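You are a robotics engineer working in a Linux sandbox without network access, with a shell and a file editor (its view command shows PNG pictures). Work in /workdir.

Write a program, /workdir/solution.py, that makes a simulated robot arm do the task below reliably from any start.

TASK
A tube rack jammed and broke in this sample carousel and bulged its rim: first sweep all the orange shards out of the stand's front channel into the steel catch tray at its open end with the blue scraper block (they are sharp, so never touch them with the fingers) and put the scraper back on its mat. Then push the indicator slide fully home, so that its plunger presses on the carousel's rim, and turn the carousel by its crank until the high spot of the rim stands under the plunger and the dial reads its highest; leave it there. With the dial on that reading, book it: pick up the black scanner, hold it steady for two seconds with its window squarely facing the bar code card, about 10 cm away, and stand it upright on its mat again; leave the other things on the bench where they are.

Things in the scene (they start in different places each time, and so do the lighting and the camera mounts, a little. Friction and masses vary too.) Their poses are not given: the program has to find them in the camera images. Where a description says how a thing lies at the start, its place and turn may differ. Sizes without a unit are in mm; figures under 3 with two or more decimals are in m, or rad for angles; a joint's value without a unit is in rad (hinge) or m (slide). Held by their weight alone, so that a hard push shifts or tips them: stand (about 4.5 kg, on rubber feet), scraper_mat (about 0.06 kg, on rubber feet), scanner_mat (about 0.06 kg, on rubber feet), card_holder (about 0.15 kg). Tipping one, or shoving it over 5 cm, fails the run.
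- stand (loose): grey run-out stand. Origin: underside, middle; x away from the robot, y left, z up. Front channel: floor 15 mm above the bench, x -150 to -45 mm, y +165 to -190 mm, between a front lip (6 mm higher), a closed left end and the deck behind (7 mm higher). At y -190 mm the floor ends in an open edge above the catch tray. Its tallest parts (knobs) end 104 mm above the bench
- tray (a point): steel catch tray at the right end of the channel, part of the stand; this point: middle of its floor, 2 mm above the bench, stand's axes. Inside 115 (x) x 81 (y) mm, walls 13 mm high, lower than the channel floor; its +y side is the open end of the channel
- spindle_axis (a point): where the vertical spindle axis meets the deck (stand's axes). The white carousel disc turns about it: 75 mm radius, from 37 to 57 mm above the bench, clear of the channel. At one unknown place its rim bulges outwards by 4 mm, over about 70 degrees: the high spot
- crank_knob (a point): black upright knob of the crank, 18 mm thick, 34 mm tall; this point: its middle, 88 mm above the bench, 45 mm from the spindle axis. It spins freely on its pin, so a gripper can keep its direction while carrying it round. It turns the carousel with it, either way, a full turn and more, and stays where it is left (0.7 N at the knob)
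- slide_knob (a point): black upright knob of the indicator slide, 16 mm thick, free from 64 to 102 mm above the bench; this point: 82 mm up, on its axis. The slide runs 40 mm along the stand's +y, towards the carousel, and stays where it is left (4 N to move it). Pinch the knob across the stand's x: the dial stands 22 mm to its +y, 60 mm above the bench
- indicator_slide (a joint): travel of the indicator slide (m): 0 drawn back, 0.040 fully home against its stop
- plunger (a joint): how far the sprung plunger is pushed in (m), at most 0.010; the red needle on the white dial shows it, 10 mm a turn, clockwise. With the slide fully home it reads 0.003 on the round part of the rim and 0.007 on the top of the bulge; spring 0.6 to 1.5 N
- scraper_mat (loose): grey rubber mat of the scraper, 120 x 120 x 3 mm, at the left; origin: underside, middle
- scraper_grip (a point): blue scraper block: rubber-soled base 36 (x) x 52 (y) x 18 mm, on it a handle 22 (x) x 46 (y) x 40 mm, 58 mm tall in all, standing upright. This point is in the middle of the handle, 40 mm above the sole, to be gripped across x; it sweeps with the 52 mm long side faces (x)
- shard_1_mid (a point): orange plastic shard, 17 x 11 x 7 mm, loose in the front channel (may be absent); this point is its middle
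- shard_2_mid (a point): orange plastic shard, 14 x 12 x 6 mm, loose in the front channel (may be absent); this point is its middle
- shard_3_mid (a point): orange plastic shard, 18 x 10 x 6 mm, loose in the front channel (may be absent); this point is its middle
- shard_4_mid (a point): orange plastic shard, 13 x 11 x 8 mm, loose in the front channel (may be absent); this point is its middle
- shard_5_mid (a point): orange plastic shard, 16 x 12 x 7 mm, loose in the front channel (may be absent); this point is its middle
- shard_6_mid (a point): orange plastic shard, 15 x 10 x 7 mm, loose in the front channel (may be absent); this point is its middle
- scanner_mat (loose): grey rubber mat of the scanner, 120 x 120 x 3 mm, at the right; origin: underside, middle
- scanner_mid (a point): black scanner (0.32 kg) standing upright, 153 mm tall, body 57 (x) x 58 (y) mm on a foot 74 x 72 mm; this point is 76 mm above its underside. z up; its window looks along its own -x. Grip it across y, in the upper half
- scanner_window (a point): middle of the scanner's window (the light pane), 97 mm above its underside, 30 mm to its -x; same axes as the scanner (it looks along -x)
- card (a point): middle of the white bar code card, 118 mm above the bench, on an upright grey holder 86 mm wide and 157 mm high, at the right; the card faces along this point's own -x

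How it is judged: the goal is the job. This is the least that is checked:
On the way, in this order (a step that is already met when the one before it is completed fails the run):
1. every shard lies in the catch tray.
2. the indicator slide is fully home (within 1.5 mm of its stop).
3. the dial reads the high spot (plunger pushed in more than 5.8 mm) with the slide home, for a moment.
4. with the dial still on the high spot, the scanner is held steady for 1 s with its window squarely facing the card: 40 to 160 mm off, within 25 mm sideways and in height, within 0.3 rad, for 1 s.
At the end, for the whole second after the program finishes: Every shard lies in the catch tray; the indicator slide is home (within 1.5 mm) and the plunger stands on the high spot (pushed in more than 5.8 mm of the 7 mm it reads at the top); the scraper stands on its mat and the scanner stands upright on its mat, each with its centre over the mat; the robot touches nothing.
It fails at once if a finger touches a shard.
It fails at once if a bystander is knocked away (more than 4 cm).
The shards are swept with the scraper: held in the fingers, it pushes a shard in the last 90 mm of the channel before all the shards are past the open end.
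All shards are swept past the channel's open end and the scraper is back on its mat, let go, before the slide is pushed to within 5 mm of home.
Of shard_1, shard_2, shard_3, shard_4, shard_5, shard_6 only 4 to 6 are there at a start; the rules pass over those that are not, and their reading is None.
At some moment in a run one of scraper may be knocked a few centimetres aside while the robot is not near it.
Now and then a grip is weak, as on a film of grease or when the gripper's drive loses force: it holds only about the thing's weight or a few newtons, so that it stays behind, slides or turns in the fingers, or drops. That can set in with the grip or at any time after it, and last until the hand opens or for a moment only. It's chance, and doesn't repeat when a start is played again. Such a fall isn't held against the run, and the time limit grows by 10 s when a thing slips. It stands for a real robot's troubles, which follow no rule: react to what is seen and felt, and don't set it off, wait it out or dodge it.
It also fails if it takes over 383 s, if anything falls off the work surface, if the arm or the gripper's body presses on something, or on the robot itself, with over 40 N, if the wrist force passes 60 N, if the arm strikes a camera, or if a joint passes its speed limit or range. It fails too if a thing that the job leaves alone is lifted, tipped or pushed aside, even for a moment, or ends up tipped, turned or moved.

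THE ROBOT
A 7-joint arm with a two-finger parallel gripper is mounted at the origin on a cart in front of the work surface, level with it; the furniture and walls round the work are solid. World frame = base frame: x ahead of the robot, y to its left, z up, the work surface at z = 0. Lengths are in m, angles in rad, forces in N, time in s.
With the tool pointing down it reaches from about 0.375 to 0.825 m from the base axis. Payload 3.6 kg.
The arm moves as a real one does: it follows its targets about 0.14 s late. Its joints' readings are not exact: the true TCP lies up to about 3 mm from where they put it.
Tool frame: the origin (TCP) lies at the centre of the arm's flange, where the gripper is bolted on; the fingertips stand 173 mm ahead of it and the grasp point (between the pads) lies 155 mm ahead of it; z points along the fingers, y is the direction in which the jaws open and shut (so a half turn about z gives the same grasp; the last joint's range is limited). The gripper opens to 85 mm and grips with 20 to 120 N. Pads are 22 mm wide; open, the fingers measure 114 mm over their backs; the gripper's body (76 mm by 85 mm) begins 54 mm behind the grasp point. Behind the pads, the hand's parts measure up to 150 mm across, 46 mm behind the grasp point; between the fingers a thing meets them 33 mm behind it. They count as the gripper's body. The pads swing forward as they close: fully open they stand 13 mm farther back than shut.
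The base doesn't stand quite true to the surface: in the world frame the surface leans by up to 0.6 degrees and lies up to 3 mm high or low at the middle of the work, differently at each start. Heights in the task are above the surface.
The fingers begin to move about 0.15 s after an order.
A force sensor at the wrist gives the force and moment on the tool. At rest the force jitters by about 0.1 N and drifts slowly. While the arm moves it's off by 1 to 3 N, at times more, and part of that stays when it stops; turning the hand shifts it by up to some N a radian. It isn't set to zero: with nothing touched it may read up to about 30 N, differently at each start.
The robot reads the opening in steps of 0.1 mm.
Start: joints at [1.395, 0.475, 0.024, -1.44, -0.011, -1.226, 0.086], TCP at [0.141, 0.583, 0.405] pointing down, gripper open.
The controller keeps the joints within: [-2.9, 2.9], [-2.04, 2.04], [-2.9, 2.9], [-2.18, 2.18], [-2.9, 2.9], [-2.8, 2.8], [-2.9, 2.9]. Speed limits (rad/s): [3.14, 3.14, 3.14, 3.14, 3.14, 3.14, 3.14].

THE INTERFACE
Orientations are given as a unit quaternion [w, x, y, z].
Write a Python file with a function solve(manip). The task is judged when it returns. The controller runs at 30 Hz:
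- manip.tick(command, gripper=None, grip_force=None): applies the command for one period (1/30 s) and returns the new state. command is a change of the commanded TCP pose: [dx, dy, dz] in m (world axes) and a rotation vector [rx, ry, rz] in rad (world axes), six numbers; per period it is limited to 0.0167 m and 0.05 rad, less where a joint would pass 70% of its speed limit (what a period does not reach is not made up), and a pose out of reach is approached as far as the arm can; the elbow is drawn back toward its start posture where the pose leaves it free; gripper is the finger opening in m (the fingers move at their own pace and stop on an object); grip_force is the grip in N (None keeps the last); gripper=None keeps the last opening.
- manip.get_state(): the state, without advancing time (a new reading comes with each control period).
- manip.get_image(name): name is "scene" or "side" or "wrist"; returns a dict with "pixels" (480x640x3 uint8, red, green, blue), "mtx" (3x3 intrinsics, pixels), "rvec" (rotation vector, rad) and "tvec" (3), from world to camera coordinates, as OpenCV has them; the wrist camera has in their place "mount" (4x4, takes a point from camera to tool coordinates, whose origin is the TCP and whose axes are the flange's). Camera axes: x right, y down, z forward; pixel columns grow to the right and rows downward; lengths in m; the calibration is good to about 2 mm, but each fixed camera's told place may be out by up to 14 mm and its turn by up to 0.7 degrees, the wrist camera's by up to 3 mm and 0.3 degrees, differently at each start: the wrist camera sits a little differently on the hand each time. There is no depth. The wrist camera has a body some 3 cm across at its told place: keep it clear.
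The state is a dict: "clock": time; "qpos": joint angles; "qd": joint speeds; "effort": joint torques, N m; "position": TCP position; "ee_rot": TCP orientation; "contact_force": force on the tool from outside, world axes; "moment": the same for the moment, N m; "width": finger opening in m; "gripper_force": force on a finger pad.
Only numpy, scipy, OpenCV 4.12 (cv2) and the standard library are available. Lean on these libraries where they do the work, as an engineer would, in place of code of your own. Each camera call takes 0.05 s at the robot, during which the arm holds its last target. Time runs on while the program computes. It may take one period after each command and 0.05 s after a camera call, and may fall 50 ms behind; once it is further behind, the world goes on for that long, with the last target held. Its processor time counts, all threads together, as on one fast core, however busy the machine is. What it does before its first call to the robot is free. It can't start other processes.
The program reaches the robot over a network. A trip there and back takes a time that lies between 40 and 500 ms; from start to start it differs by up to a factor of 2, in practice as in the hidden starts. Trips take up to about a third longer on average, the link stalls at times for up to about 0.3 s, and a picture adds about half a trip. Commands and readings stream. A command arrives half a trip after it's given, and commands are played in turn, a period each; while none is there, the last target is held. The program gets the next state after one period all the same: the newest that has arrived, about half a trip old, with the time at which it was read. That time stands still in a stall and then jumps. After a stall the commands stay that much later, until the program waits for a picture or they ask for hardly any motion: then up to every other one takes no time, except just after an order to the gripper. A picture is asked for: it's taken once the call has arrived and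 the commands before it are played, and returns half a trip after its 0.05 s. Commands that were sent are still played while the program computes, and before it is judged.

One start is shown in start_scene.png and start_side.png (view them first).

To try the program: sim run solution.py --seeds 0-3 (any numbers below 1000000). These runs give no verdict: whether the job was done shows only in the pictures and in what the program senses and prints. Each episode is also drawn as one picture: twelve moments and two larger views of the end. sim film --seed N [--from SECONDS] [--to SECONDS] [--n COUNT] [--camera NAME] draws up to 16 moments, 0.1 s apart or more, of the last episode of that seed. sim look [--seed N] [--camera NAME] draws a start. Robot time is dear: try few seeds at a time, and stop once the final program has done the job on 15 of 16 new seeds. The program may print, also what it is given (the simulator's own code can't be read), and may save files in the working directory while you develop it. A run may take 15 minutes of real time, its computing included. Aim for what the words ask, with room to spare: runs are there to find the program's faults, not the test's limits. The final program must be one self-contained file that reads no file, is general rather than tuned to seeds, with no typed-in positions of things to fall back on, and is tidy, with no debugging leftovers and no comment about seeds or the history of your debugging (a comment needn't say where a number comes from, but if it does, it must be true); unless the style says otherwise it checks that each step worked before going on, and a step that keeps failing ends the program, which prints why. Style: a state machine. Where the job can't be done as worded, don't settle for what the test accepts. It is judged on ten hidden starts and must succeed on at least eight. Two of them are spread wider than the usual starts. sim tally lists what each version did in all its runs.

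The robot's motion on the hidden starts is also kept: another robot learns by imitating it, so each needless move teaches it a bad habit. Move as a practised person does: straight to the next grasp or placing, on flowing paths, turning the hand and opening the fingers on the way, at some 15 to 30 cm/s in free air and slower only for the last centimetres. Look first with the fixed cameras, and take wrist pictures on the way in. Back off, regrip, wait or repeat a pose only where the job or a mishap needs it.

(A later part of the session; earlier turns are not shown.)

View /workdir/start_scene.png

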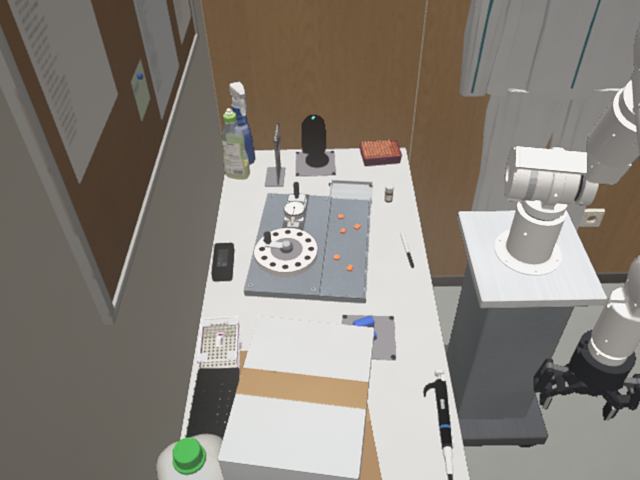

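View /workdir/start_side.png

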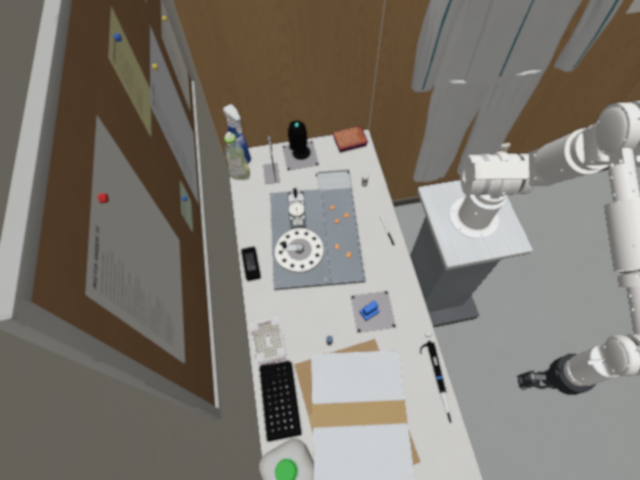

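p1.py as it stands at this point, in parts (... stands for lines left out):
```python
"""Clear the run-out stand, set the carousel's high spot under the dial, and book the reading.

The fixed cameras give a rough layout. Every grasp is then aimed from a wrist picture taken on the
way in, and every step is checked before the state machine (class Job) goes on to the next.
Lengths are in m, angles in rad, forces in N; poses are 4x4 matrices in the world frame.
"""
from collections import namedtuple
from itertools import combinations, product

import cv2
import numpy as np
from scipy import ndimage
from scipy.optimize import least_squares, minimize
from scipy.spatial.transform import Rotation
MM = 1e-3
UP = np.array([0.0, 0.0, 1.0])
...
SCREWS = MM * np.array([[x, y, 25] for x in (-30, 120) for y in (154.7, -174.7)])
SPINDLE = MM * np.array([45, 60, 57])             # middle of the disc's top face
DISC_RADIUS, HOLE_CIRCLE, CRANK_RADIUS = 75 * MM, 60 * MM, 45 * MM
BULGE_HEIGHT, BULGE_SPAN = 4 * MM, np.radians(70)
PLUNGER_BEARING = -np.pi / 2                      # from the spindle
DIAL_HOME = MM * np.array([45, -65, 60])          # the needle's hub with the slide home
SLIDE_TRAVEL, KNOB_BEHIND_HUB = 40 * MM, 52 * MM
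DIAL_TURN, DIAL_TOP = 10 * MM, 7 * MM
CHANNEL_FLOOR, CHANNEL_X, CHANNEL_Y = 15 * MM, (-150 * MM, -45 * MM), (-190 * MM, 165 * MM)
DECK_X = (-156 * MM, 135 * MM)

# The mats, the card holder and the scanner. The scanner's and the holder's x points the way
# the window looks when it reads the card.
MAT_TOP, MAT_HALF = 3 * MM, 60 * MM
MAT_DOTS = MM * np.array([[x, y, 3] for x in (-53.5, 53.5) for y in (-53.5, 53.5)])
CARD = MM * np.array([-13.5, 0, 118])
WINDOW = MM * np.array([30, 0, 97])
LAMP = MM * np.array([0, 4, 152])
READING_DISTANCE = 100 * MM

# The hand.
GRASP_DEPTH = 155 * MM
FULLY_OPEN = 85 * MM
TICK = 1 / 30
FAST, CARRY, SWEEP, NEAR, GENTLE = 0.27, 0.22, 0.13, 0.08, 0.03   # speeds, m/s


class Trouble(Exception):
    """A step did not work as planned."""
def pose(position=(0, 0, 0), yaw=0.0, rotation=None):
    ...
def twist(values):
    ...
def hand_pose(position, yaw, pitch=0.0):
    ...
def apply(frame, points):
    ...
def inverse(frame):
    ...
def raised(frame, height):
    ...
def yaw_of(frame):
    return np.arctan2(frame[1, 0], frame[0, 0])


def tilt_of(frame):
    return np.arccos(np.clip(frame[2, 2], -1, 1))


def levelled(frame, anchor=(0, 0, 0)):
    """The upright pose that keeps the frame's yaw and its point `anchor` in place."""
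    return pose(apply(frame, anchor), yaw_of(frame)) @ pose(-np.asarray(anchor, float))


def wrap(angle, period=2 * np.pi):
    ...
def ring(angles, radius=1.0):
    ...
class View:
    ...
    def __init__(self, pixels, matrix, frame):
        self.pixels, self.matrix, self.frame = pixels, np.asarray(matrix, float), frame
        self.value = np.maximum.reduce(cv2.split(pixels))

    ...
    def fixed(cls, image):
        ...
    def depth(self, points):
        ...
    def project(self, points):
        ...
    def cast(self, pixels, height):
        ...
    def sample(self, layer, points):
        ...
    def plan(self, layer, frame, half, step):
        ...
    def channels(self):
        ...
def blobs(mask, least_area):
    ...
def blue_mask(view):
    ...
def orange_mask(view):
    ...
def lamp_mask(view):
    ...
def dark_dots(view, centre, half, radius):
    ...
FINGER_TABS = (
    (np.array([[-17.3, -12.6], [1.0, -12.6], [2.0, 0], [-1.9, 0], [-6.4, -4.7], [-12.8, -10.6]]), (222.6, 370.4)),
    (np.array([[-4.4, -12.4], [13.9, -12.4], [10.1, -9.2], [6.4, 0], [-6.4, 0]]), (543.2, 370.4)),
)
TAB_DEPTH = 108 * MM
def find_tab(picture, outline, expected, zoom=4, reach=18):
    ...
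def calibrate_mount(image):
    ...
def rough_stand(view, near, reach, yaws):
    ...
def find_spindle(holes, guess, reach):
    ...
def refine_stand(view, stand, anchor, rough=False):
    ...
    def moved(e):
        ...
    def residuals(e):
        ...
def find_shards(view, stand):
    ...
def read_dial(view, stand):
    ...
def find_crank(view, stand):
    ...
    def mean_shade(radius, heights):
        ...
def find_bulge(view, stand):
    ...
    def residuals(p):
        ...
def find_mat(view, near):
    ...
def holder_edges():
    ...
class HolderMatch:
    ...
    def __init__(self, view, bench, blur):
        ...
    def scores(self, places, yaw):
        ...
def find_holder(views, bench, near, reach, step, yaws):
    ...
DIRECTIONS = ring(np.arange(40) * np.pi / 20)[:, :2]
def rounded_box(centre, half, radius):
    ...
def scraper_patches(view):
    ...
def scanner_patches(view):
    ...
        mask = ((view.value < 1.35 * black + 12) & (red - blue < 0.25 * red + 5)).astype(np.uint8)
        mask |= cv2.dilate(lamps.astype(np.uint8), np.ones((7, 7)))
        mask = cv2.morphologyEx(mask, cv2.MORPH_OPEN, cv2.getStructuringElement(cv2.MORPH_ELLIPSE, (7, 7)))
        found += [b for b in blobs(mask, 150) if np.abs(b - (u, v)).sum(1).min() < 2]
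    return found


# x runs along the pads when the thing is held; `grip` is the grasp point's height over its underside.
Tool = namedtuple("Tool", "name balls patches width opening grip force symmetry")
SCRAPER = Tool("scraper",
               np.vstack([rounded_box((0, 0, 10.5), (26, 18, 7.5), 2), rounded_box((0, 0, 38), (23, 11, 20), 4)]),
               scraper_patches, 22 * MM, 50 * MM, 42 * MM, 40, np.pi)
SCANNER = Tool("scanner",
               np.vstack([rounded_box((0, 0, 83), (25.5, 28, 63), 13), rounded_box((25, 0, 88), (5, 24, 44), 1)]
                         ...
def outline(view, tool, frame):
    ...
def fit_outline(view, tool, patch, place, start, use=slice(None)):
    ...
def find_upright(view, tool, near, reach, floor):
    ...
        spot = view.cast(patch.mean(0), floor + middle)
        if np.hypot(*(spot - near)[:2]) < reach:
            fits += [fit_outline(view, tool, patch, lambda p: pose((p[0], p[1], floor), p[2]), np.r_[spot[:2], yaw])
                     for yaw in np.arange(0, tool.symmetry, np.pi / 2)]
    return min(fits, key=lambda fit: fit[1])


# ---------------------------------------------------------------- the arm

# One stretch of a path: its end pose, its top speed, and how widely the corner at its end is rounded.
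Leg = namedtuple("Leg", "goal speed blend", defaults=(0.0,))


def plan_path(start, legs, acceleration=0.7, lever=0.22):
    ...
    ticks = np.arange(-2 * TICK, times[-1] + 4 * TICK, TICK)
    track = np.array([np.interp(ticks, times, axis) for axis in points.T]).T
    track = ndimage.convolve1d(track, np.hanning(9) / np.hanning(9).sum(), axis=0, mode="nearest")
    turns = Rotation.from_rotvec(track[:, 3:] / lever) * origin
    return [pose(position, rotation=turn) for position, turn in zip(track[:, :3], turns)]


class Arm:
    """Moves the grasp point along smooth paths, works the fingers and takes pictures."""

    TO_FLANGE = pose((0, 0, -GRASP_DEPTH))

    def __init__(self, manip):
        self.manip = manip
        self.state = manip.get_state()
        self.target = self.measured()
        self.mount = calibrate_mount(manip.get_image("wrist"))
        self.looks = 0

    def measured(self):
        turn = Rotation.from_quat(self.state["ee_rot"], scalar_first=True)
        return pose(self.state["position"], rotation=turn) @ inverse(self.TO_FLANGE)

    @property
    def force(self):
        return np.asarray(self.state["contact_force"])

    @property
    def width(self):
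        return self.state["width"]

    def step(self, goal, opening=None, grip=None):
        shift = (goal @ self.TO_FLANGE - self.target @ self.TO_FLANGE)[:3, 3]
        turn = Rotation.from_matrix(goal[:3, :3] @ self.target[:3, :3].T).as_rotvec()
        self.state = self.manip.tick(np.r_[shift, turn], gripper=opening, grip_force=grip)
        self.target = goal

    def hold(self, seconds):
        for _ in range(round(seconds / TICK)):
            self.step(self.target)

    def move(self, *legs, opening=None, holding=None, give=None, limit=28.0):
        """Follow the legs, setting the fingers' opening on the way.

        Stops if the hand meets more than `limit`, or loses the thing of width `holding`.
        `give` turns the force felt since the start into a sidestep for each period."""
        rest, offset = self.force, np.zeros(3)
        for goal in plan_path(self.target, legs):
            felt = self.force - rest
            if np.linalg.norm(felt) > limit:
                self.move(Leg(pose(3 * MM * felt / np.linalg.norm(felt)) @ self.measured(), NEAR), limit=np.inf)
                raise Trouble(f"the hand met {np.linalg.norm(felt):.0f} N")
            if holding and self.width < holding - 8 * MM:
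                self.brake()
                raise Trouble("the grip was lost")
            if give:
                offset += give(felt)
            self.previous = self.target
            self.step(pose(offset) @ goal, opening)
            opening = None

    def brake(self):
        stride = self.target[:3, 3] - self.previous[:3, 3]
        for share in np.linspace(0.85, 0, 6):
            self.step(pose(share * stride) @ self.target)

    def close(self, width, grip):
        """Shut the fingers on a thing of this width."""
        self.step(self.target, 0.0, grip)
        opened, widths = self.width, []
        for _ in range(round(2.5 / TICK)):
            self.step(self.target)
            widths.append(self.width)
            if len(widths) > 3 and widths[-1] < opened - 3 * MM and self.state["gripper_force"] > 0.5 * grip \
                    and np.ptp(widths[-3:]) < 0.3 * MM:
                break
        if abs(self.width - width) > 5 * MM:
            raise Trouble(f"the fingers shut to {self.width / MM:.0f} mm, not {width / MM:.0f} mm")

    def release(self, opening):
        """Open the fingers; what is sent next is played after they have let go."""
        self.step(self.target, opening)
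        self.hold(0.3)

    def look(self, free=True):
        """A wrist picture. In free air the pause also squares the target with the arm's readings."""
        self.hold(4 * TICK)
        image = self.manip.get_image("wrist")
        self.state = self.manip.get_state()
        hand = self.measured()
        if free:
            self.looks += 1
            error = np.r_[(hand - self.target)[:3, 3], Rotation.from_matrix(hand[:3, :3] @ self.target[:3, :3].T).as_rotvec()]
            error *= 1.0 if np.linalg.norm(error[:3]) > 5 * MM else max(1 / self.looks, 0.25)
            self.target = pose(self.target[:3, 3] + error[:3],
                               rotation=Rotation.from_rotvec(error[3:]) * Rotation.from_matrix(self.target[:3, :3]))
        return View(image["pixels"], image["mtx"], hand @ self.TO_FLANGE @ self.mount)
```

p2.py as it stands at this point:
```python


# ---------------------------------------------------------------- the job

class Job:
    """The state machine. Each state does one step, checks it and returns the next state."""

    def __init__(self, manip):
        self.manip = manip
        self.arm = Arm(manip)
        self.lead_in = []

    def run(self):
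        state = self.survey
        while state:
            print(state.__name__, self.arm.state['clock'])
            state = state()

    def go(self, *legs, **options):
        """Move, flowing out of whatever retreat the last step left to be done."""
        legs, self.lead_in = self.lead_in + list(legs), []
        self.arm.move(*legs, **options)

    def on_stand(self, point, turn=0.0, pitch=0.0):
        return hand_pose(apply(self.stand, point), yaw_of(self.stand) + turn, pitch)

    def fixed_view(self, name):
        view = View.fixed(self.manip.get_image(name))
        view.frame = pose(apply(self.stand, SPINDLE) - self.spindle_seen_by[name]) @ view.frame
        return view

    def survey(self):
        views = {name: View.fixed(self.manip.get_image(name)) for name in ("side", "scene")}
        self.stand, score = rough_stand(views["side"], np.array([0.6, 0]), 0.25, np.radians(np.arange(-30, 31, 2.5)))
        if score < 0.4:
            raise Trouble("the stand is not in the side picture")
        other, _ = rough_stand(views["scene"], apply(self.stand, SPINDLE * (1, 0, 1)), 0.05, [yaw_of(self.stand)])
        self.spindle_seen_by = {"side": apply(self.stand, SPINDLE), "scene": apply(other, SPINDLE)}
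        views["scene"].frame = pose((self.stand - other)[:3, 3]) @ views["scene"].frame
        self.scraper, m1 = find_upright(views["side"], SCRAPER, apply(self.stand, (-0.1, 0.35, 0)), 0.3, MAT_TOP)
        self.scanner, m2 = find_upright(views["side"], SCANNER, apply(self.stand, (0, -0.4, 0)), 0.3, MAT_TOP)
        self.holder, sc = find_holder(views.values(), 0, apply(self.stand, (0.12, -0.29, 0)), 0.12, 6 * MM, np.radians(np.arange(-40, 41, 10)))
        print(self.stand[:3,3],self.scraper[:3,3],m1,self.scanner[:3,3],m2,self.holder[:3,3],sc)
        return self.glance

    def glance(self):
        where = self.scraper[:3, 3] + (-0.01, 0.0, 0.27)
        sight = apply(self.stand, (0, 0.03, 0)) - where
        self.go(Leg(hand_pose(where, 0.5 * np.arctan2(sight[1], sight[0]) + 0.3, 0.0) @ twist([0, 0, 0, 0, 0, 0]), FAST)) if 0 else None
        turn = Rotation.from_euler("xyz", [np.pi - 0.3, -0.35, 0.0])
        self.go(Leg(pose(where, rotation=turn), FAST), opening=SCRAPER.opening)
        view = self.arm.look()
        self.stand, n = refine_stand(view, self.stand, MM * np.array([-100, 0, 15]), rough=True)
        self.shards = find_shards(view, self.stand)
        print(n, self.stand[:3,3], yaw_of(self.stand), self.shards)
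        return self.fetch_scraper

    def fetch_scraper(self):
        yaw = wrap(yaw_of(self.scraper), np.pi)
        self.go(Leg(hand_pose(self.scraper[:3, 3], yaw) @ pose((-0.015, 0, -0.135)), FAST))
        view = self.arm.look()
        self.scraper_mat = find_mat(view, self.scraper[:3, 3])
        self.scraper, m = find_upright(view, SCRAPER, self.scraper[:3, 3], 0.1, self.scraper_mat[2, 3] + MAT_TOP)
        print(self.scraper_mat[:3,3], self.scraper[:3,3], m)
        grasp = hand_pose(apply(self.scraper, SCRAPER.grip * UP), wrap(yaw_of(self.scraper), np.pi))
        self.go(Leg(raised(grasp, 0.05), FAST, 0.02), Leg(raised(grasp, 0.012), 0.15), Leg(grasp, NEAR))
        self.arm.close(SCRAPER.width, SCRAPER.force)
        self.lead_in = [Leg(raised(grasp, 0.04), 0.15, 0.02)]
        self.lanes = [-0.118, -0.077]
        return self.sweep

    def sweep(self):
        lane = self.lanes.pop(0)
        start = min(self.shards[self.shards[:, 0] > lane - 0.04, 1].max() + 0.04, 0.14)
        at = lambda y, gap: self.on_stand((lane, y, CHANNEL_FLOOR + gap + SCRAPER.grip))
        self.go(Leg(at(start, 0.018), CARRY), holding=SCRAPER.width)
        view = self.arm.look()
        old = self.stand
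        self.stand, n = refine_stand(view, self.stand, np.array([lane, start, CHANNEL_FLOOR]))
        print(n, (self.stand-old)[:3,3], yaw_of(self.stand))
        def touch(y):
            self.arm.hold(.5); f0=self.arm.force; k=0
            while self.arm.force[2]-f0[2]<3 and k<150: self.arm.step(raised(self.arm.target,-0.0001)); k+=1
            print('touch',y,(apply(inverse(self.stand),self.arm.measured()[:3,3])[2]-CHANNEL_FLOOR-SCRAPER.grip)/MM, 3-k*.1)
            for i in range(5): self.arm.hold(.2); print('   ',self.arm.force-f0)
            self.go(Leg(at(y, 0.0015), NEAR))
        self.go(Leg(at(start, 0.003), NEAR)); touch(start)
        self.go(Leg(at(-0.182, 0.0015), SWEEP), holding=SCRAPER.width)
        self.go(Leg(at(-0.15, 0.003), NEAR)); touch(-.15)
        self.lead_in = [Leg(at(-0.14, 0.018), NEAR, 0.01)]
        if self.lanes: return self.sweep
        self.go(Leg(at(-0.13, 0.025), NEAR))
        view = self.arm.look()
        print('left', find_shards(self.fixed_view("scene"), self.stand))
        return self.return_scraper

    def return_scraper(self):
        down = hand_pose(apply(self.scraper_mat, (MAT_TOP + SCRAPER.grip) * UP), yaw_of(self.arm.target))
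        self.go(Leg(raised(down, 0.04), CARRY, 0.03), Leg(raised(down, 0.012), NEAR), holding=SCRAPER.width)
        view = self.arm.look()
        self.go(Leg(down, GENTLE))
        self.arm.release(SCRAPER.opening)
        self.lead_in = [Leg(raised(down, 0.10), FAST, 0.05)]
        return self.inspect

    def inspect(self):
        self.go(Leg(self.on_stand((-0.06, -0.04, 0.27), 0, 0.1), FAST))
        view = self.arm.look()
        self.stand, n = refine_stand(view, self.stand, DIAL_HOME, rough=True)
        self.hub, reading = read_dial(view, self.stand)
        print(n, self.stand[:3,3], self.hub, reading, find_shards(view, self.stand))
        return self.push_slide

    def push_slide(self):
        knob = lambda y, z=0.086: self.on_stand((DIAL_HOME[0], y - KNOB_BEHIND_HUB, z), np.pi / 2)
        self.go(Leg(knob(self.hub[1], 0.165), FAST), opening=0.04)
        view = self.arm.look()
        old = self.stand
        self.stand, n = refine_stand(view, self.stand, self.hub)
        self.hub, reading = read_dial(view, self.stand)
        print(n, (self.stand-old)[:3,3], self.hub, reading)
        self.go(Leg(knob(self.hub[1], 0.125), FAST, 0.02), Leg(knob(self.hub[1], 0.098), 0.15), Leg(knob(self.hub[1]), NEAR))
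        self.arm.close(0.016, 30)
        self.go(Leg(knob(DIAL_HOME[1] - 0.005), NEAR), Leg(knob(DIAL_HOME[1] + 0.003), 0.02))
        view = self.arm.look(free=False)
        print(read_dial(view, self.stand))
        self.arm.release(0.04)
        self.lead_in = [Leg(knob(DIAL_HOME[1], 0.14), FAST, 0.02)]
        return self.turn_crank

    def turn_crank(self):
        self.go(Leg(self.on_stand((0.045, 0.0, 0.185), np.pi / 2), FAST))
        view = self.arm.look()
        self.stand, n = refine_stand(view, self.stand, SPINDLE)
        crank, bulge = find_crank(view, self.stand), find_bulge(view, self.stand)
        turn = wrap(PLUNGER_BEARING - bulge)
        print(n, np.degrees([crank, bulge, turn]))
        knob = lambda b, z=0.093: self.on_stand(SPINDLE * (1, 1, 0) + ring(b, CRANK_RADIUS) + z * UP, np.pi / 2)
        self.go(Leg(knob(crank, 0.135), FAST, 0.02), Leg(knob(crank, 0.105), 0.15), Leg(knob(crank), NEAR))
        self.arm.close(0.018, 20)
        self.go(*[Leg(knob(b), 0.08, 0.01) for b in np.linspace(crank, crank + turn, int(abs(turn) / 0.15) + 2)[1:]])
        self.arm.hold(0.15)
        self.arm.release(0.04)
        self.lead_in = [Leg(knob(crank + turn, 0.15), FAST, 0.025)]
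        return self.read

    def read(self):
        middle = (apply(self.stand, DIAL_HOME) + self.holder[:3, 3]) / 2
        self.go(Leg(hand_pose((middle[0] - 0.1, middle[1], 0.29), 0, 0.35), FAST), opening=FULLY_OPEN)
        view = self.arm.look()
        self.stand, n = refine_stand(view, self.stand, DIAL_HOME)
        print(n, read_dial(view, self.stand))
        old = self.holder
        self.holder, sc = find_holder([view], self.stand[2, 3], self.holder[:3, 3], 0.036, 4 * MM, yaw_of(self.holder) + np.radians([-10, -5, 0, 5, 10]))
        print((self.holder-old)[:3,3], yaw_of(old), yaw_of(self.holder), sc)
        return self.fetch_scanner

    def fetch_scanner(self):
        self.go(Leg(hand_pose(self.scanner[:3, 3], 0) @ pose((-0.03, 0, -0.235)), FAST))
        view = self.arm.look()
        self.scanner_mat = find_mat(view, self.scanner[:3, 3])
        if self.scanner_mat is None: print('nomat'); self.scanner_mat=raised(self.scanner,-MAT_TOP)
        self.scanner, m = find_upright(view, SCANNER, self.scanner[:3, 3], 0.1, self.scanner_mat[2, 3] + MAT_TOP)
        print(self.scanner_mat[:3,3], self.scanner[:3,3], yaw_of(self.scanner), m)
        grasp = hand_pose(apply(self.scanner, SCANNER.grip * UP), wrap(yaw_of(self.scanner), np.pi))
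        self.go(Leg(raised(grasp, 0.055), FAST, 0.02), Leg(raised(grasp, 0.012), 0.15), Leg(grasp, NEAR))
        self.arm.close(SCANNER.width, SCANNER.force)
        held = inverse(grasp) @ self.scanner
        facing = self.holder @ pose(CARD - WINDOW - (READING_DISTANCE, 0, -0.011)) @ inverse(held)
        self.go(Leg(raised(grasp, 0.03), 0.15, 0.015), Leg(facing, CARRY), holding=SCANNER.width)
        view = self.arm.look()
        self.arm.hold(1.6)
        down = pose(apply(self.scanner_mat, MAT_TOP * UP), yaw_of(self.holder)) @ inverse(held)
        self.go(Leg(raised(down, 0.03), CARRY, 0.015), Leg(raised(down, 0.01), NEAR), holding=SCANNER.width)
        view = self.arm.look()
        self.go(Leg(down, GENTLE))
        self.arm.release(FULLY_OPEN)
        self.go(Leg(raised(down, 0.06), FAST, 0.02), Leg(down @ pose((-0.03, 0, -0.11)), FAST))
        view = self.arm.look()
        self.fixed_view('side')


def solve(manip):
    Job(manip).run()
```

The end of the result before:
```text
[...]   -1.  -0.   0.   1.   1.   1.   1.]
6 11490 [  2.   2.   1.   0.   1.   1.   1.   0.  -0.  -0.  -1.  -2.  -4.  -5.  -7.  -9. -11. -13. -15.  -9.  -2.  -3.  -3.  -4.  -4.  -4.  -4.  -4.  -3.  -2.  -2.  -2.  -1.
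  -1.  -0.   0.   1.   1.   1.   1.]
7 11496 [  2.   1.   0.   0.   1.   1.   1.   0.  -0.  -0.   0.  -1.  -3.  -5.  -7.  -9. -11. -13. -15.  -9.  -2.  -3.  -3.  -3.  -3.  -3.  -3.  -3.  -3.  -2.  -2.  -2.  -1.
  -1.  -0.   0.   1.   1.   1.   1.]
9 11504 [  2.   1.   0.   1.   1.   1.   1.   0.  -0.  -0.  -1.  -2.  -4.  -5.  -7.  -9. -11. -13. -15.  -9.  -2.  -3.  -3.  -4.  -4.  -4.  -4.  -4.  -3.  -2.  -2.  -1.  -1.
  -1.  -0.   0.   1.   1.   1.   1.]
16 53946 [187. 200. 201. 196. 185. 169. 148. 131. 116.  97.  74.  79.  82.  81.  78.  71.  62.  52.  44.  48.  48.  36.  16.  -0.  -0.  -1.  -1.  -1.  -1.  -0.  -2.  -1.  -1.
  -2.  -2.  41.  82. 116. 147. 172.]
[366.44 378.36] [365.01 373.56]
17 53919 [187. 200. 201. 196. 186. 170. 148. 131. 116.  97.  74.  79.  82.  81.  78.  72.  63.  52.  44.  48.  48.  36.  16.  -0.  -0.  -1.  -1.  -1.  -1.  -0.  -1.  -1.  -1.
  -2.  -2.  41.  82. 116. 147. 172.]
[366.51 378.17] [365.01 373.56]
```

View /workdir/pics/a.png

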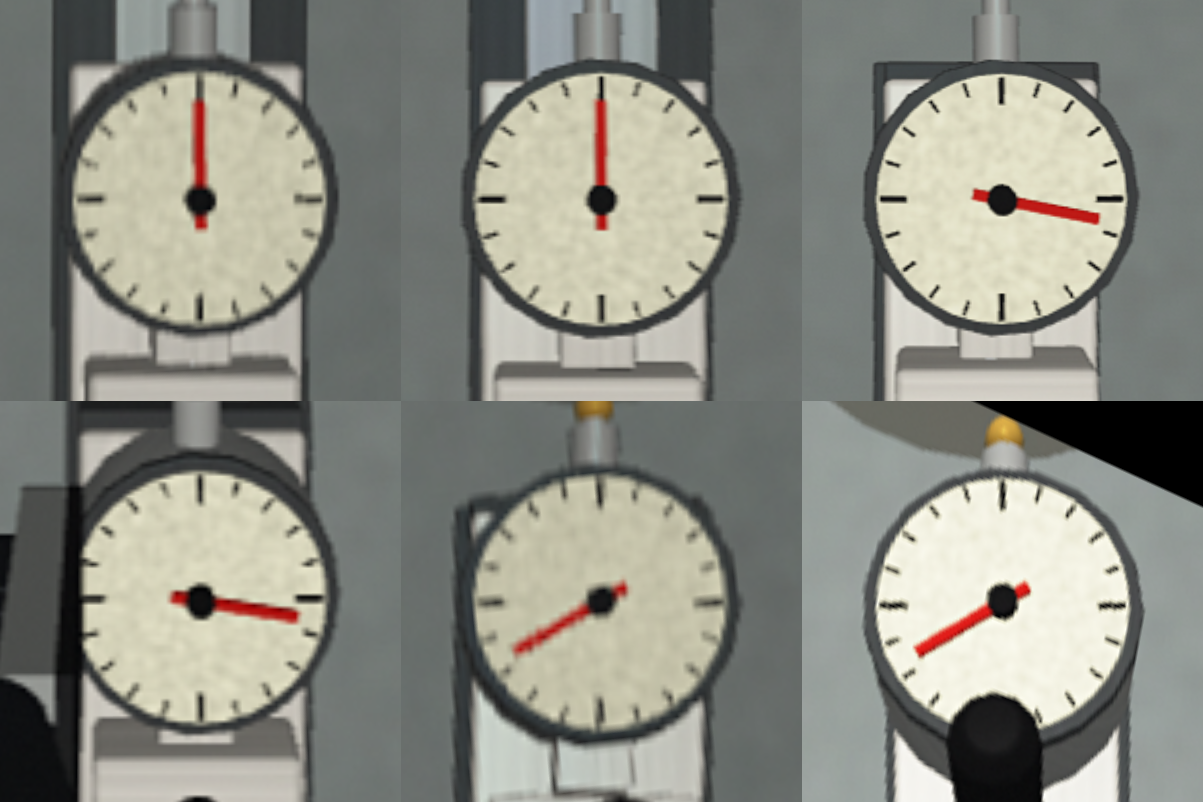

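```bash
cd /workdir; python3 - <<'E'
s=open('p1.py').read()
a=s.index("# x runs along the pads when"); b=s.index("# ---------------------------------------------------------------- the arm")
s=s[:a]+'''# A tool's origin is under its middle, and its x runs along the pads when it is held.
# grip: the grasp point's height over its underside; unhidden: the DIRECTIONS the fingers leave in sight.
Tool = namedtuple("Tool", "name balls patches width opening grip force symmetry unhidden")
SCRAPER = Tool("scraper",
               np.vstack([rounded_box((0, 0, 10.5), (26, 18, 7.5), 2), rounded_box((0, 0, 38), (23, 11, 20), 4)]),
               scraper_patches, 21.5 * MM, 50 * MM, 44 * MM, 40, np.pi, np.r_[0:11, 22:40])
SCANNER = Tool("scanner",
               np.vstack([rounded_box((0, 0, 83), (25.5, 28, 63), 13), rounded_box((25, 0, 88), (5, 24, 44), 1)]
                         + [MM * np.insert(ring(np.arange(24) * np.pi / 12, 35.5) + (-9, 0, z), 3, 0, axis=1)
                            for z in (0, 19)]),
               scanner_patches, 54 * MM, FULLY_OPEN, 127 * MM, 60, 2 * np.pi, np.r_[26:34])


def outline(view, tool, frame):
    """How far a tool's picture would reach in each of the DIRECTIONS, in pixels."""
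    centres = apply(frame, tool.balls[:, :3])
    radii = tool.balls[:, 3] * view.matrix[0, 0] / view.depth(centres)
    return (view.project(centres) @ DIRECTIONS.T + radii[:, None]).max(0)


def patch_outline(patch):
    return (cv2.convexHull(patch.astype(np.int32))[:, 0] @ DIRECTIONS.T).max(0) + 0.4


def find_upright(view, tool, near, reach, floor):
    """The pose of a tool standing at height `floor` within reach of a point, and its outline's misfit in m."""
    fits = [(None, np.inf)]
    for patch in tool.patches(view):
        spot = view.cast(patch.mean(0), floor + tool.balls[:, 2].max() / 2)
        if np.hypot(*(spot - near)[:2]) > reach:
            continue
        seen = patch_outline(patch)
        for yaw in np.arange(0, tool.symmetry, np.pi / 2):
            fit = least_squares(lambda p: outline(view, tool, pose((p[0], p[1], floor), p[2])) - seen,
                                np.r_[spot[:2], yaw], loss="soft_l1", x_scale=[MM, MM, 0.03], max_nfev=15)
            fits.append((pose((*fit.x[:2], floor), fit.x[2]),
                         np.abs(fit.fun).mean() * view.depth(spot) / view.matrix[0, 0]))
    return min(fits, key=lambda fit: fit[1])


def find_in_hand(view, hand, tool, held):
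    """How a tool lies in the hand, given how it was gripped: it may have slid or turned between the pads.

    Returns its pose in the hand's frame and its slip (along the pads, along the fingers, turn)."""
    middle = view.project(apply(hand @ held, tool.grip * UP))
    patches = [p for p in tool.patches(view) if np.abs(p - middle).max(1).min() < 60]
    if not patches:
        raise Trouble(f"the {tool.name} is not in the hand")
    patch = max(patches, key=len)
    if tool is SCANNER:
        lamp = min(blobs(lamp_mask(view), 4), key=lambda b: np.linalg.norm(b.mean(0) - middle)).mean(0)
        patch = patch[(np.abs(patch[:, 0] - middle[0]) < 100) & (patch[:, 1] < middle[1] - 20)]
    seen = patch_outline(patch)
    spread = np.array([2 * MM if tool is SCANNER else 5 * MM, 15 * MM, 0.08])

    def slipped(slip):
        return twist([slip[0], 0, slip[1], 0, slip[2], 0]) @ held

    def residuals(e):
        frame = hand @ slipped(e * spread)
        misses = (outline(view, tool, frame) - seen)[tool.unhidden] / 2
        return np.r_[misses, e, view.project(apply(frame, LAMP)) - lamp if tool is SCANNER else []]

    slip = least_squares(residuals, np.zeros(3), loss="soft_l1", max_nfev=20).x * spread
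    return slipped(slip), slip


'''+s[b:]
s=s.replace("LAMP = MM * np.array([0, 4, 152])","LAMP = MM * np.array([-1.5, 3.5, 152])")
a=s.index("class Arm:")
s=s[:a]+'''class Arm:
    """Moves the grasp point along smooth paths, works the fingers and takes wrist pictures."""

    TO_FLANGE = pose((0, 0, -GRASP_DEPTH))
    YIELD, DEAD_BAND = 0.2 * MM, 3.0          # giving way: speed per newton above the dead band

    def __init__(self, manip):
        self.manip = manip
        self.state = manip.get_state()
        self.target = self.measured()
        self.stride = np.zeros(3)
        image = manip.get_image("wrist")
        self.matrix, self.mount = np.array(image["mtx"]), calibrate_mount(image)
        self.looks = 0

    def measured(self):
        turn = Rotation.from_quat(self.state["ee_rot"], scalar_first=True)
        return pose(self.state["position"], rotation=turn) @ inverse(self.TO_FLANGE)

    @property
    def force(self):
        return np.asarray(self.state["contact_force"])

    @property
    def width(self):
        return self.state["width"]

    def step(self, goal, opening=None, grip=None):
        self.stride = (goal @ self.TO_FLANGE - self.target @ self.TO_FLANGE)[:3, 3]
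        self.state = self.manip.tick(np.r_[self.stride, turn_between(self.target, goal)],
                                     gripper=opening, grip_force=grip)
        self.target = goal

    def hold(self, seconds):
        for _ in range(round(seconds / TICK)):
            self.step(self.target)

    def move(self, *legs, opening=None, holding=None, give=(), limit=28.0):
        """Follow the legs, setting the fingers' opening on the way.

        Gives way to forces along the axes in `give`. Stops if the hand meets more than `limit`,
        or loses the thing of width `holding`."""
        rest, offset = self.force, np.zeros(3)
        for goal in plan_path(self.target, legs):
            felt = self.force - rest
            if np.linalg.norm(felt) > limit:
                self.move(Leg(self.measured(), FAST), limit=np.inf)
                raise Trouble(f"the hand met {np.linalg.norm(felt):.0f} N")
            if holding and self.width < holding - 8 * MM:
                self.brake()
                raise Trouble("the grip was lost")
            for axis in give:
                offset += axis * (felt @ axis - np.clip(felt @ axis, -self.DEAD_BAND, self.DEAD_BAND)) * self.YIELD * TICK
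            self.step(pose(offset) @ goal, opening)
            opening = None

    def brake(self):
        for _ in range(6):
            self.step(pose(0.65 * self.stride) @ self.target)

    def close(self, width, grip):
        """Shut the fingers on a thing of this width."""
        opened, widths = self.width, {}
        self.step(self.target, 0.0, grip)
        for _ in range(round(2.5 / TICK)):
            self.step(self.target)
            widths[self.state["clock"]] = self.width
            latest = list(widths.values())[-2:]
            if self.width < opened - 2 * MM and len(latest) == 2 and np.ptp(latest) < 0.4 * MM:
                break
        if abs(self.width - width) > 6 * MM:
            raise Trouble(f"the fingers shut to {self.width / MM:.0f} mm, not {width / MM:.0f} mm")

    def release(self, opening):
        """Open the fingers; what is sent next is played after they have let go."""
        self.step(self.target, opening)
        self.hold(0.2)

    def camera(self, hand, pixels=None):
        return View(pixels, self.matrix, hand @ self.TO_FLANGE @ self.mount)

    def aimed(self, position, yaw, point, pixel):
        """The hand's pose at a position, leaning so that the wrist camera has a point at a pixel."""
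        def leaning(lean):
            return pose(position, rotation=Rotation.from_euler("xyz", [np.pi + lean[0], lean[1], yaw]))
        return leaning(least_squares(lambda lean: self.camera(leaning(lean)).project(point) - pixel,
                                     np.zeros(2), bounds=(-0.6, 0.6), max_nfev=10).x)

    def look(self):
        """A wrist picture. The pause also squares the running target with the arm's readings."""
        self.hold(3 * TICK)
        image = self.manip.get_image("wrist")
        self.state = self.manip.get_state()
        self.looks += 1
        hand = self.measured()
        shift, turn = (hand - self.target)[:3, 3], turn_between(self.target, hand)
        trust = 1.0 if np.linalg.norm(shift) > 8 * MM or np.linalg.norm(turn) > 0.04 else max(1 / self.looks, 0.15)
        self.target = pose(self.target[:3, 3] + trust * shift,
                           rotation=Rotation.from_rotvec(trust * turn) * Rotation.from_matrix(self.target[:3, :3]))
        return self.camera(hand, image["pixels"])
'''
s=s.replace('''        self.value = np.maximum.reduce(cv2.split(pixels))
''','''
    @cached_property
    def value(self):
        return np.maximum.reduce(cv2.split(self.pixels))
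''').replace("from itertools","from functools import cached_property\nfrom itertools").replace("import namedtuple","import Counter, namedtuple")
s=s.replace('''def levelled(''','''def turn_between(start, end):
    return Rotation.from_matrix(end[:3, :3] @ start[:3, :3].T).as_rotvec()


def levelled(''')
s=s.replace('''DIAL_TURN, DIAL_TOP = 10 * MM, 7 * MM
''','''DIAL_TURN = 10 * MM
LEAST_AT_HOME, LEAST_ON_TOP = 2.3 * MM, 6.4 * MM  # dial readings that pass
''').replace("DECK_X = (-156 * MM, 135 * MM)","DECK_TOP, DECK_X = 22 * MM, (-45 * MM, 135 * MM)\nTRAY_X, TRAY_Y = (-157 * MM, -38 * MM), (-273 * MM, -190 * MM)")
open('p1.py','w').write(s)
E
cat > p2.py <<'E'


# ---------------------------------------------------------------- the job

def plan_lanes(shards):
    """The strokes (x, starting y, in the stand's frame) that clear these shards."""
    front, back = CHANNEL_X[0] + 32 * MM, CHANNEL_X[1] - 32 * MM
    across = shards[:, 0]
    single = np.clip((across.min() + across.max()) / 2, front, back)
    covered = (single == front or across.min() > single - 12 * MM) and (single == back or across.max() < single + 12 * MM)
    lanes = []
    for x in [single] if covered else [front, back]:
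        rearmost = shards[np.abs(across - x) < 40 * MM, 1].max(initial=CHANNEL_Y[0] + 30 * MM)
        lanes.append((x, min(rearmost + 40 * MM, CHANNEL_Y[1] - 22 * MM)))
    return lanes


class Job:
    """The state machine. Each state does one step, checks it and returns the next state."""

    TRIES = 5
    HOP, SKIM = 12 * MM, 1.3 * MM       # the scraper's height over the channel between and during strokes

    def __init__(self, manip):
        self.manip = manip
        self.arm = Arm(manip)
        self.stand = self.holder = self.hub = None
        self.spindle_seen_by = {}
        self.places, self.mats = {}, {}     # by tool name: where it was last seen; its mat
        self.tool = self.gripped = self.held = None
        self.lanes = []
        self.scanned = False
        self.lead_in = []                   # a retreat that the next move flows out of
        self.troubles = Counter()

    def run(self):
        state = self.survey
        while state:
            print(f"{self.arm.state['clock']:5.1f} s  {state.__name__}")
            try:
                state = state()
            except Trouble as trouble:
                print(f"         {trouble}")
                self.troubles[state.__name__] += 1
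                if self.troubles[state.__name__] >= self.TRIES:
                    print(f"Giving up: {state.__name__} failed {self.TRIES} times, last because {trouble}.")
                    return
                state = self.recover(state, trouble)
        print("Done.")

    def recover(self, state, trouble):
        return None

    # ------------------------------------------------------------ helpers

    def go(self, *legs, **options):
        legs, self.lead_in = self.lead_in + list(legs), []
        self.arm.move(*legs, **options)

    def carry(self, *legs, **options):
        """Move the held tool: the legs give its poses, not the hand's."""
        self.go(*(leg._replace(goal=leg.goal @ inverse(self.held)) for leg in legs), holding=self.tool.width, **options)

    def descend(self, grasp, height):
        """Come in along the fingers from this far back, slowing for the last centimetre."""
        self.go(Leg(grasp @ pose((0, 0, -height)), FAST, 20 * MM), Leg(grasp @ pose((0, 0, -12 * MM)), 0.16),
                Leg(grasp, NEAR), limit=15)

    def on_stand(self, point, turn=0.0):
        return hand_pose(apply(self.stand, point), yaw_of(self.stand) + turn)

    def fixed_view(self, name):
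        """A fixed camera's picture, its pose shifted to agree with the wrist camera about the stand."""
        view = View.fixed(self.manip.get_image(name))
        view.frame = pose(apply(self.stand, SPINDLE) - self.spindle_seen_by[name]) @ view.frame
        return view

    def on_mat(self, tool, frame):
        offset = apply(inverse(self.mats[tool.name]), frame[:3, 3])
        return np.abs(offset[:2]).max() < MAT_HALF - 12 * MM

    def check_grip(self):
        """Take a wrist picture and make sure the tool has not slipped."""
        view = self.arm.look()
        if self.arm.width < self.tool.width - 8 * MM:
            raise Trouble("the grip was lost")
        self.held, slip = find_in_hand(view, self.arm.measured(), self.tool, self.gripped)
        print('   slip', slip * [1e3, 1e3, 57])
        return view

    def pick_up(self, tool, above):
        """Look at a tool on the way in, then grip it."""
        near = self.places[tool.name]
        yaw = wrap(yaw_of(near), np.pi)
        self.go(Leg(hand_pose(near[:3, 3], yaw) @ pose(-above), FAST), opening=tool.opening)
        view = self.arm.look()
        self.mats[tool.name] = find_mat(view, near[:3, 3])
        place, misfit = find_upright(view, tool, near[:3, 3], 0.1, self.mats[tool.name][2, 3] + MAT_TOP)
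        print('   ', self.mats[tool.name][:3, 3], place[:3, 3], yaw_of(place), misfit)
        grasp = hand_pose(apply(place, tool.grip * UP), wrap(yaw_of(place), np.pi))
        self.descend(grasp, 55 * MM)
        self.arm.close(tool.width, tool.force)
        self.tool = tool
        self.held = self.gripped = inverse(grasp) @ place
        self.lead_in = [Leg(raised(grasp, 42 * MM), 0.18, 12 * MM)]

    def put_back(self, travel):
        """Carry the tool to the middle of its mat, this high over it, stand it there and let go."""
        tool = self.tool
        down = pose(apply(self.mats[tool.name], MAT_TOP * UP), yaw_of(self.arm.target @ self.held))
        self.carry(Leg(raised(down, travel), CARRY, 20 * MM), Leg(raised(down, 9 * MM), 0.1))
        self.check_grip()
        self.carry(Leg(down, GENTLE))
        self.arm.release(tool.opening)
        self.tool, self.places[tool.name] = None, down
        self.lead_in = [Leg(raised(self.arm.target, 75 * MM), FAST, 30 * MM)]

    def scraper_on_mat(self):
        near = self.places["scraper"][:3, 3]
        place, misfit = find_upright(self.fixed_view("side"), SCRAPER, near, 0.15, near[2])
        print('   scraper', None if place is None else place[:3, 3] - near, misfit)
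        return place is not None and self.on_mat(SCRAPER, place)

    # ------------------------------------------------------------ states

    def survey(self):
        """Get the rough layout from the fixed cameras."""
        side, scene = (View.fixed(self.manip.get_image(name)) for name in ("side", "scene"))
        centre = side.cast(side.matrix[:2, 2], 0.0)
        stand, score = rough_stand(side, centre, 0.3, np.radians(np.arange(-30, 31, 2.5)))
        if score < 0.4:
            raise Trouble("the stand is not in the side picture")
        other, _ = rough_stand(scene, apply(stand, SPINDLE * (1, 0, 1)), 0.05, [yaw_of(stand)])
        self.spindle_seen_by = {"side": apply(stand, SPINDLE), "scene": apply(other, SPINDLE)}
        scene.frame = pose((stand - other)[:3, 3]) @ scene.frame
        for tool, hand_side in ((SCRAPER, 1), (SCANNER, -1)):
            place, _ = find_upright(side, tool, apply(stand, (-0.05, hand_side * 0.35, 0)), 0.3, MAT_TOP)
            if place is None:
                raise Trouble(f"the {tool.name} is not in the side picture")
            self.places[tool.name] = place
        self.holder, _ = find_holder([side, scene], 0.0, apply(stand, (0.12, -0.29, 0)), 0.12, 6 * MM,
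                                     np.radians(np.arange(-40, 41, 10)))
        self.places["scanner"] = pose(self.places["scanner"][:3, 3])     # too blurred to tell its turn
        self.stand = stand
        return self.locate_stand

    def locate_stand(self):
        """On the way to the scraper, glance at the stand and the shards."""
        scraper = self.places["scraper"]
        self.go(Leg(self.arm.aimed(scraper[:3, 3] + (-0.01, 0, 0.27), 0.15, apply(self.stand, (0, 0, DECK_TOP)), (450, 130)),
                    FAST), opening=SCRAPER.opening)
        view = self.arm.look()
        rough = self.stand
        self.stand, _ = refine_stand(view, rough, np.array([np.mean(CHANNEL_X), 0, CHANNEL_FLOOR]), rough=True)
        shards = find_shards(view, self.stand)
        if len(shards) == 0:
            raise Trouble("no shards are in the wrist picture")
        self.lanes = plan_lanes(shards)
        shift = pose((apply(self.stand, SPINDLE) - apply(rough, SPINDLE)) * (1, 1, 0))
        self.holder = shift @ self.holder
        self.places = {name: shift @ place for name, place in self.places.items()}
        print('   ', _, self.stand[:3, 3], yaw_of(self.stand), len(shards), np.array(self.lanes).ravel())
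        return self.fetch_scraper

    def fetch_scraper(self):
        self.pick_up(SCRAPER, np.array([15 * MM, 0, 0.135]))
        return self.sweep if self.lanes else self.return_scraper

    def sweep(self):
        """One stroke down the channel, from behind the shards to just past the open end."""
        x, start = self.lanes[0]
        end = CHANNEL_Y[0] + 5 * MM

        def at(y, gap):
            return self.stand @ pose((x, y, CHANNEL_FLOOR + gap))

        self.carry(Leg(at(start, self.HOP), CARRY))
        view = self.check_grip()
        self.stand, _ = refine_stand(view, self.stand, np.array([x, start, CHANNEL_FLOOR]))
        self.carry(Leg(at(start, self.SKIM), NEAR, 4 * MM), Leg(at(end, self.SKIM), SWEEP),
                   give=(UP, self.stand[:3, 0]), limit=20)
        self.lanes.pop(0)
        self.lead_in = [Leg(at(end + 6 * MM, self.HOP) @ inverse(self.held), NEAR, 6 * MM)]
        if self.lanes:
            return self.sweep
        self.carry(Leg(at(end + 45 * MM, self.HOP + 2 * MM), CARRY))
        return self.check_channel

    def check_channel(self):
        """Look for shards left behind: near the open end with the wrist camera, elsewhere with a fixed one."""
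        view = self.check_grip()
        self.stand, _ = refine_stand(view, self.stand, np.array([CHANNEL_X[1], CHANNEL_Y[0], CHANNEL_FLOOR]))
        afar = find_shards(self.fixed_view("scene"), self.stand)
        left = np.vstack([find_shards(view, self.stand), afar[afar[:, 1] > CHANNEL_Y[0] + 20 * MM]])
        if len(left):
            self.lanes = plan_lanes(left)
            raise Trouble(f"shards are left in the channel {left}")
        return self.return_scraper

    def return_scraper(self):
        self.put_back(CHANNEL_FLOOR + self.HOP)
        return self.inspect

    def inspect(self):
        """From over the stand, make sure the channel is clear and the scraper is on its mat; find the slide."""
        self.go(Leg(self.arm.aimed(apply(self.stand, (-0.03, -0.06, 0.26)), yaw_of(self.stand) + 0.15,
                                   apply(self.stand, (0, -0.04, DECK_TOP)), (335, 165)), FAST), opening=KNOB_OPENING)
        view = self.arm.look()
        self.stand, _ = refine_stand(view, self.stand, DIAL_HOME, rough=True)
        left = find_shards(view, self.stand)
        if len(left):
            self.lanes = plan_lanes(left)
            raise Trouble("shards are left in the channel")
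        if not self.scraper_on_mat():
            raise Trouble("the scraper is not on its mat")
        self.hub, _ = read_dial(view, self.stand)
        print('   hub', self.hub)
        return self.push_slide

    def push_slide(self):
        """Pinch the slide's knob and push it a little past where its stop should be."""
        def at(hub_y):
            return self.on_stand((DIAL_HOME[0], hub_y - KNOB_BEHIND_HUB, 86 * MM), np.pi / 2)

        self.descend(at(self.hub[1]), 55 * MM)
        self.arm.close(16 * MM, 30)
        self.go(Leg(at(DIAL_HOME[1] - 4 * MM), NEAR), Leg(at(DIAL_HOME[1] + 6 * MM), GENTLE),
                give=(UP, self.stand[:3, 0]))
        self.arm.hold(0.2)
        self.go(Leg(at(DIAL_HOME[1] + 2 * MM), NEAR))
        self.arm.release(KNOB_OPENING)
        self.lead_in = [Leg(raised(self.arm.target, 55 * MM), FAST, 20 * MM)]
        return self.turn_crank

    def turn_crank(self):
        """Check the slide, find the bulge, and carry the crank's knob round the shorter way."""
        def at(bearing):
            return self.on_stand(SPINDLE * (1, 1, 0) + ring(bearing, CRANK_RADIUS) + 93 * MM * UP, np.pi / 2)

        self.go(Leg(self.on_stand((SPINDLE[0], -5 * MM, 0.19), np.pi / 2), FAST), opening=KNOB_OPENING)
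        view = self.arm.look()
        self.stand, _ = refine_stand(view, self.stand, SPINDLE)
        self.hub, reading = read_dial(view, self.stand)
        print('   ', self.hub, reading * 1e3)
        if reading < LEAST_AT_HOME or self.hub[1] < DIAL_HOME[1] - 1.5 * MM:
            raise Trouble("the slide is not home")
        crank = find_crank(view, self.stand)
        turn = wrap(PLUNGER_BEARING - find_bulge(view, self.stand))
        print('   ', np.degrees([crank, turn]))
        turn += np.sign(turn) * np.radians(2)       # the knob trails the hand a little
        self.descend(at(crank), 45 * MM)
        self.arm.close(18 * MM, 20)
        bearings = np.linspace(crank, crank + turn, int(abs(turn) / 0.15) + 2)[1:]
        self.go(*(Leg(at(bearing), 0.09, 10 * MM) for bearing in bearings), give=(UP,), limit=35)
        self.arm.hold(0.1)
        self.arm.release(KNOB_OPENING)
        self.lead_in = [Leg(raised(self.arm.target, 60 * MM), FAST, 25 * MM)]
        return self.check_dial

    def check_dial(self):
        """On the way to the scanner, read the dial and find the card in one picture."""
        middle = (apply(self.stand, DIAL_HOME) + apply(self.holder, CARD / 2)) / 2
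        self.go(Leg(self.arm.aimed(middle * (1, 1, 0) + (-0.09, 0, 0.29), 0.0, middle, (340, 170)), FAST),
                opening=FULLY_OPEN)
        view = self.arm.look()
        self.stand, _ = refine_stand(view, self.stand, DIAL_HOME)
        self.hub, reading = read_dial(view, self.stand)
        print(f"         the dial reads {reading / MM:.2f} mm")
        if reading < LEAST_ON_TOP:
            raise Trouble("the dial is not on the high spot")
        holder, score = find_holder([view], self.stand[2, 3], self.holder[:3, 3], 28 * MM, 4 * MM,
                                    yaw_of(self.holder) + np.radians([-10, -5, 0, 5, 10]))
        print('   holder', (holder - self.holder)[:3, 3], yaw_of(holder), yaw_of(self.holder), score)
        if score < 0.55:
            raise Trouble("the card holder is not where it was seen")
        self.holder = holder
        return self.fetch_scanner

    def fetch_scanner(self):
        self.pick_up(SCANNER, np.array([30 * MM, 0, 0.235]))
        return self.return_scanner if self.scanned else self.scan

    def scan(self):
        """Hold the scanner's window before the card for two seconds."""
        facing = self.holder @ pose(CARD - WINDOW - (READING_DISTANCE, 0, 0))
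        self.carry(Leg(raised(facing, 10 * MM), CARRY))
        self.check_grip()
        self.arm.hold(1.2)
        self.check_grip()
        self.scanned = True
        return self.return_scanner

    def return_scanner(self):
        self.put_back(28 * MM)
        return self.final_check

    def final_check(self):
        """Draw back and make sure both tools stand on their mats."""
        near = self.places["scanner"]
        self.go(Leg(hand_pose(near[:3, 3], yaw_of(self.arm.target)) @ pose((-25 * MM, 0, -0.235)), FAST))
        place, misfit = find_upright(self.arm.look(), SCANNER, near[:3, 3], 0.1, near[2, 3])
        print('   scanner', place[:3, 3] - near[:3, 3], misfit)
        if not self.scraper_on_mat():
            raise Trouble("the scraper is not on its mat")
        return None


def solve(manip):
    Job(manip).run()
E
sed -i 's/^FULLY_OPEN = 85 \* MM/FULLY_OPEN, KNOB_OPENING = 85 * MM, 42 * MM/' p1.py
cat p1.py p2.py rec.py > dev.py; sim run dev.py --seeds 1-4
```

```text
seed 1: ran (19.33 s, 0.21 s of it while the program computed)
  peaks (forces smoothed over 0.04 s; joint_speed as a share of its limit): {'wrist_N': 46.74, 'joint_speed': 0.41}
  printed:
      0.0 s  survey
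      0.0 s  locate_stand
        15 [0.5681 0.0192 0.0028] 0.11588120234852439 6 [-0.118   0.1126 -0.077   0.0704]
      4.5 s  fetch_scraper
        [0.3469 0.3286 0.001 ] [0.346  0.3122 0.004 ] 0.39137435933707504 0.0008114394782434865
      8.2 s  sweep
       slip [ 2.4441 -1.3252 -4.0439]
     13.7 s  sweep
       slip [ 2.886  -1.9196 -4.5499]
             the hand met 27 N
    Done.
    key 54743
seed 2: ran (14.15 s, 0.42 s of it while the program computed)
  peaks (forces smoothed over 0.04 s; joint_speed as a share of its limit): {'wrist_N': 23.05, 'joint_speed': 0.36}
  printed:
      0.0 s  survey
      0.0 s  locate_stand
        14 [ 0.5386 -0.0222  0.0007] -0.0919611059242368 5 [-0.118   0.0727 -0.077   0.0727]
      4.6 s  fetch_scraper
        [ 0.3979  0.2504 -0.0005] [0.3935 0.2632 0.0025] 0.5010135940739886 0.0006177409574129939
      8.3 s  sweep
       slip [ 1.7338 -2.6593 -3.6709]
             the hand met 26 N
    Done.
    key 50710
seed 3: ran (18.02 s, 0.27 s of it while the program computed)
  peaks (forces smoothed over 0.04 s; joint_speed as a share of its limit): {'wrist_N': 32.14, 'joint_speed': 0.26}
  printed:
      0.0 s  survey
      0.0 s  locate_stand
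        15 [ 0.5379  0.0652 -0.0012] 0.08185417227747183 5 [-0.118   0.1163 -0.077   0.0805]
      4.0 s  fetch_scraper
        [ 0.3399  0.33   -0.0033] [ 0.3282  0.3171 -0.0003] 0.030475530984997366 0.0007138488587606811
      7.5 s  sweep
       slip [ 1.9884 -1.0899 -3.285 ]
     12.6 s  sweep
       slip [ 2.0099 -1.4097 -3.5133]
             the hand met 22 N
    Done.
    key 51638
seed 4: ran (13.55 s, 0.17 s of it while the program computed)
  peaks (forces smoothed over 0.04 s; joint_speed as a share of its limit): {'wrist_N': 25.23, 'joint_speed': 0.26}
  printed:
      0.0 s  survey
      0.0 s  locate_stand
        14 [ 0.5572 -0.0125  0.0052] -0.09626084123979012 4 [-0.118   0.1194 -0.077   0.0008]
      4.3 s  fetch_scraper
        [0.3585 0.2859 0.0041] [0.3482 0.2924 0.0071] -0.3168071503755607 0.0007950597988084594
      7.9 s  sweep
       slip [ 5.5367 -1.9436 -5.0195]
             the hand met 23 N
    Done.
    key 52116
seed 1 drawn, picture: /workdir/pics/film_40_1.png
seed 2 drawn, picture: /workdir/pics/film_40_2.png
seed 3 drawn, picture: /workdir/pics/film_40_3.png
seed 4 drawn, picture: /workdir/pics/film_40_4.png
4 run
```

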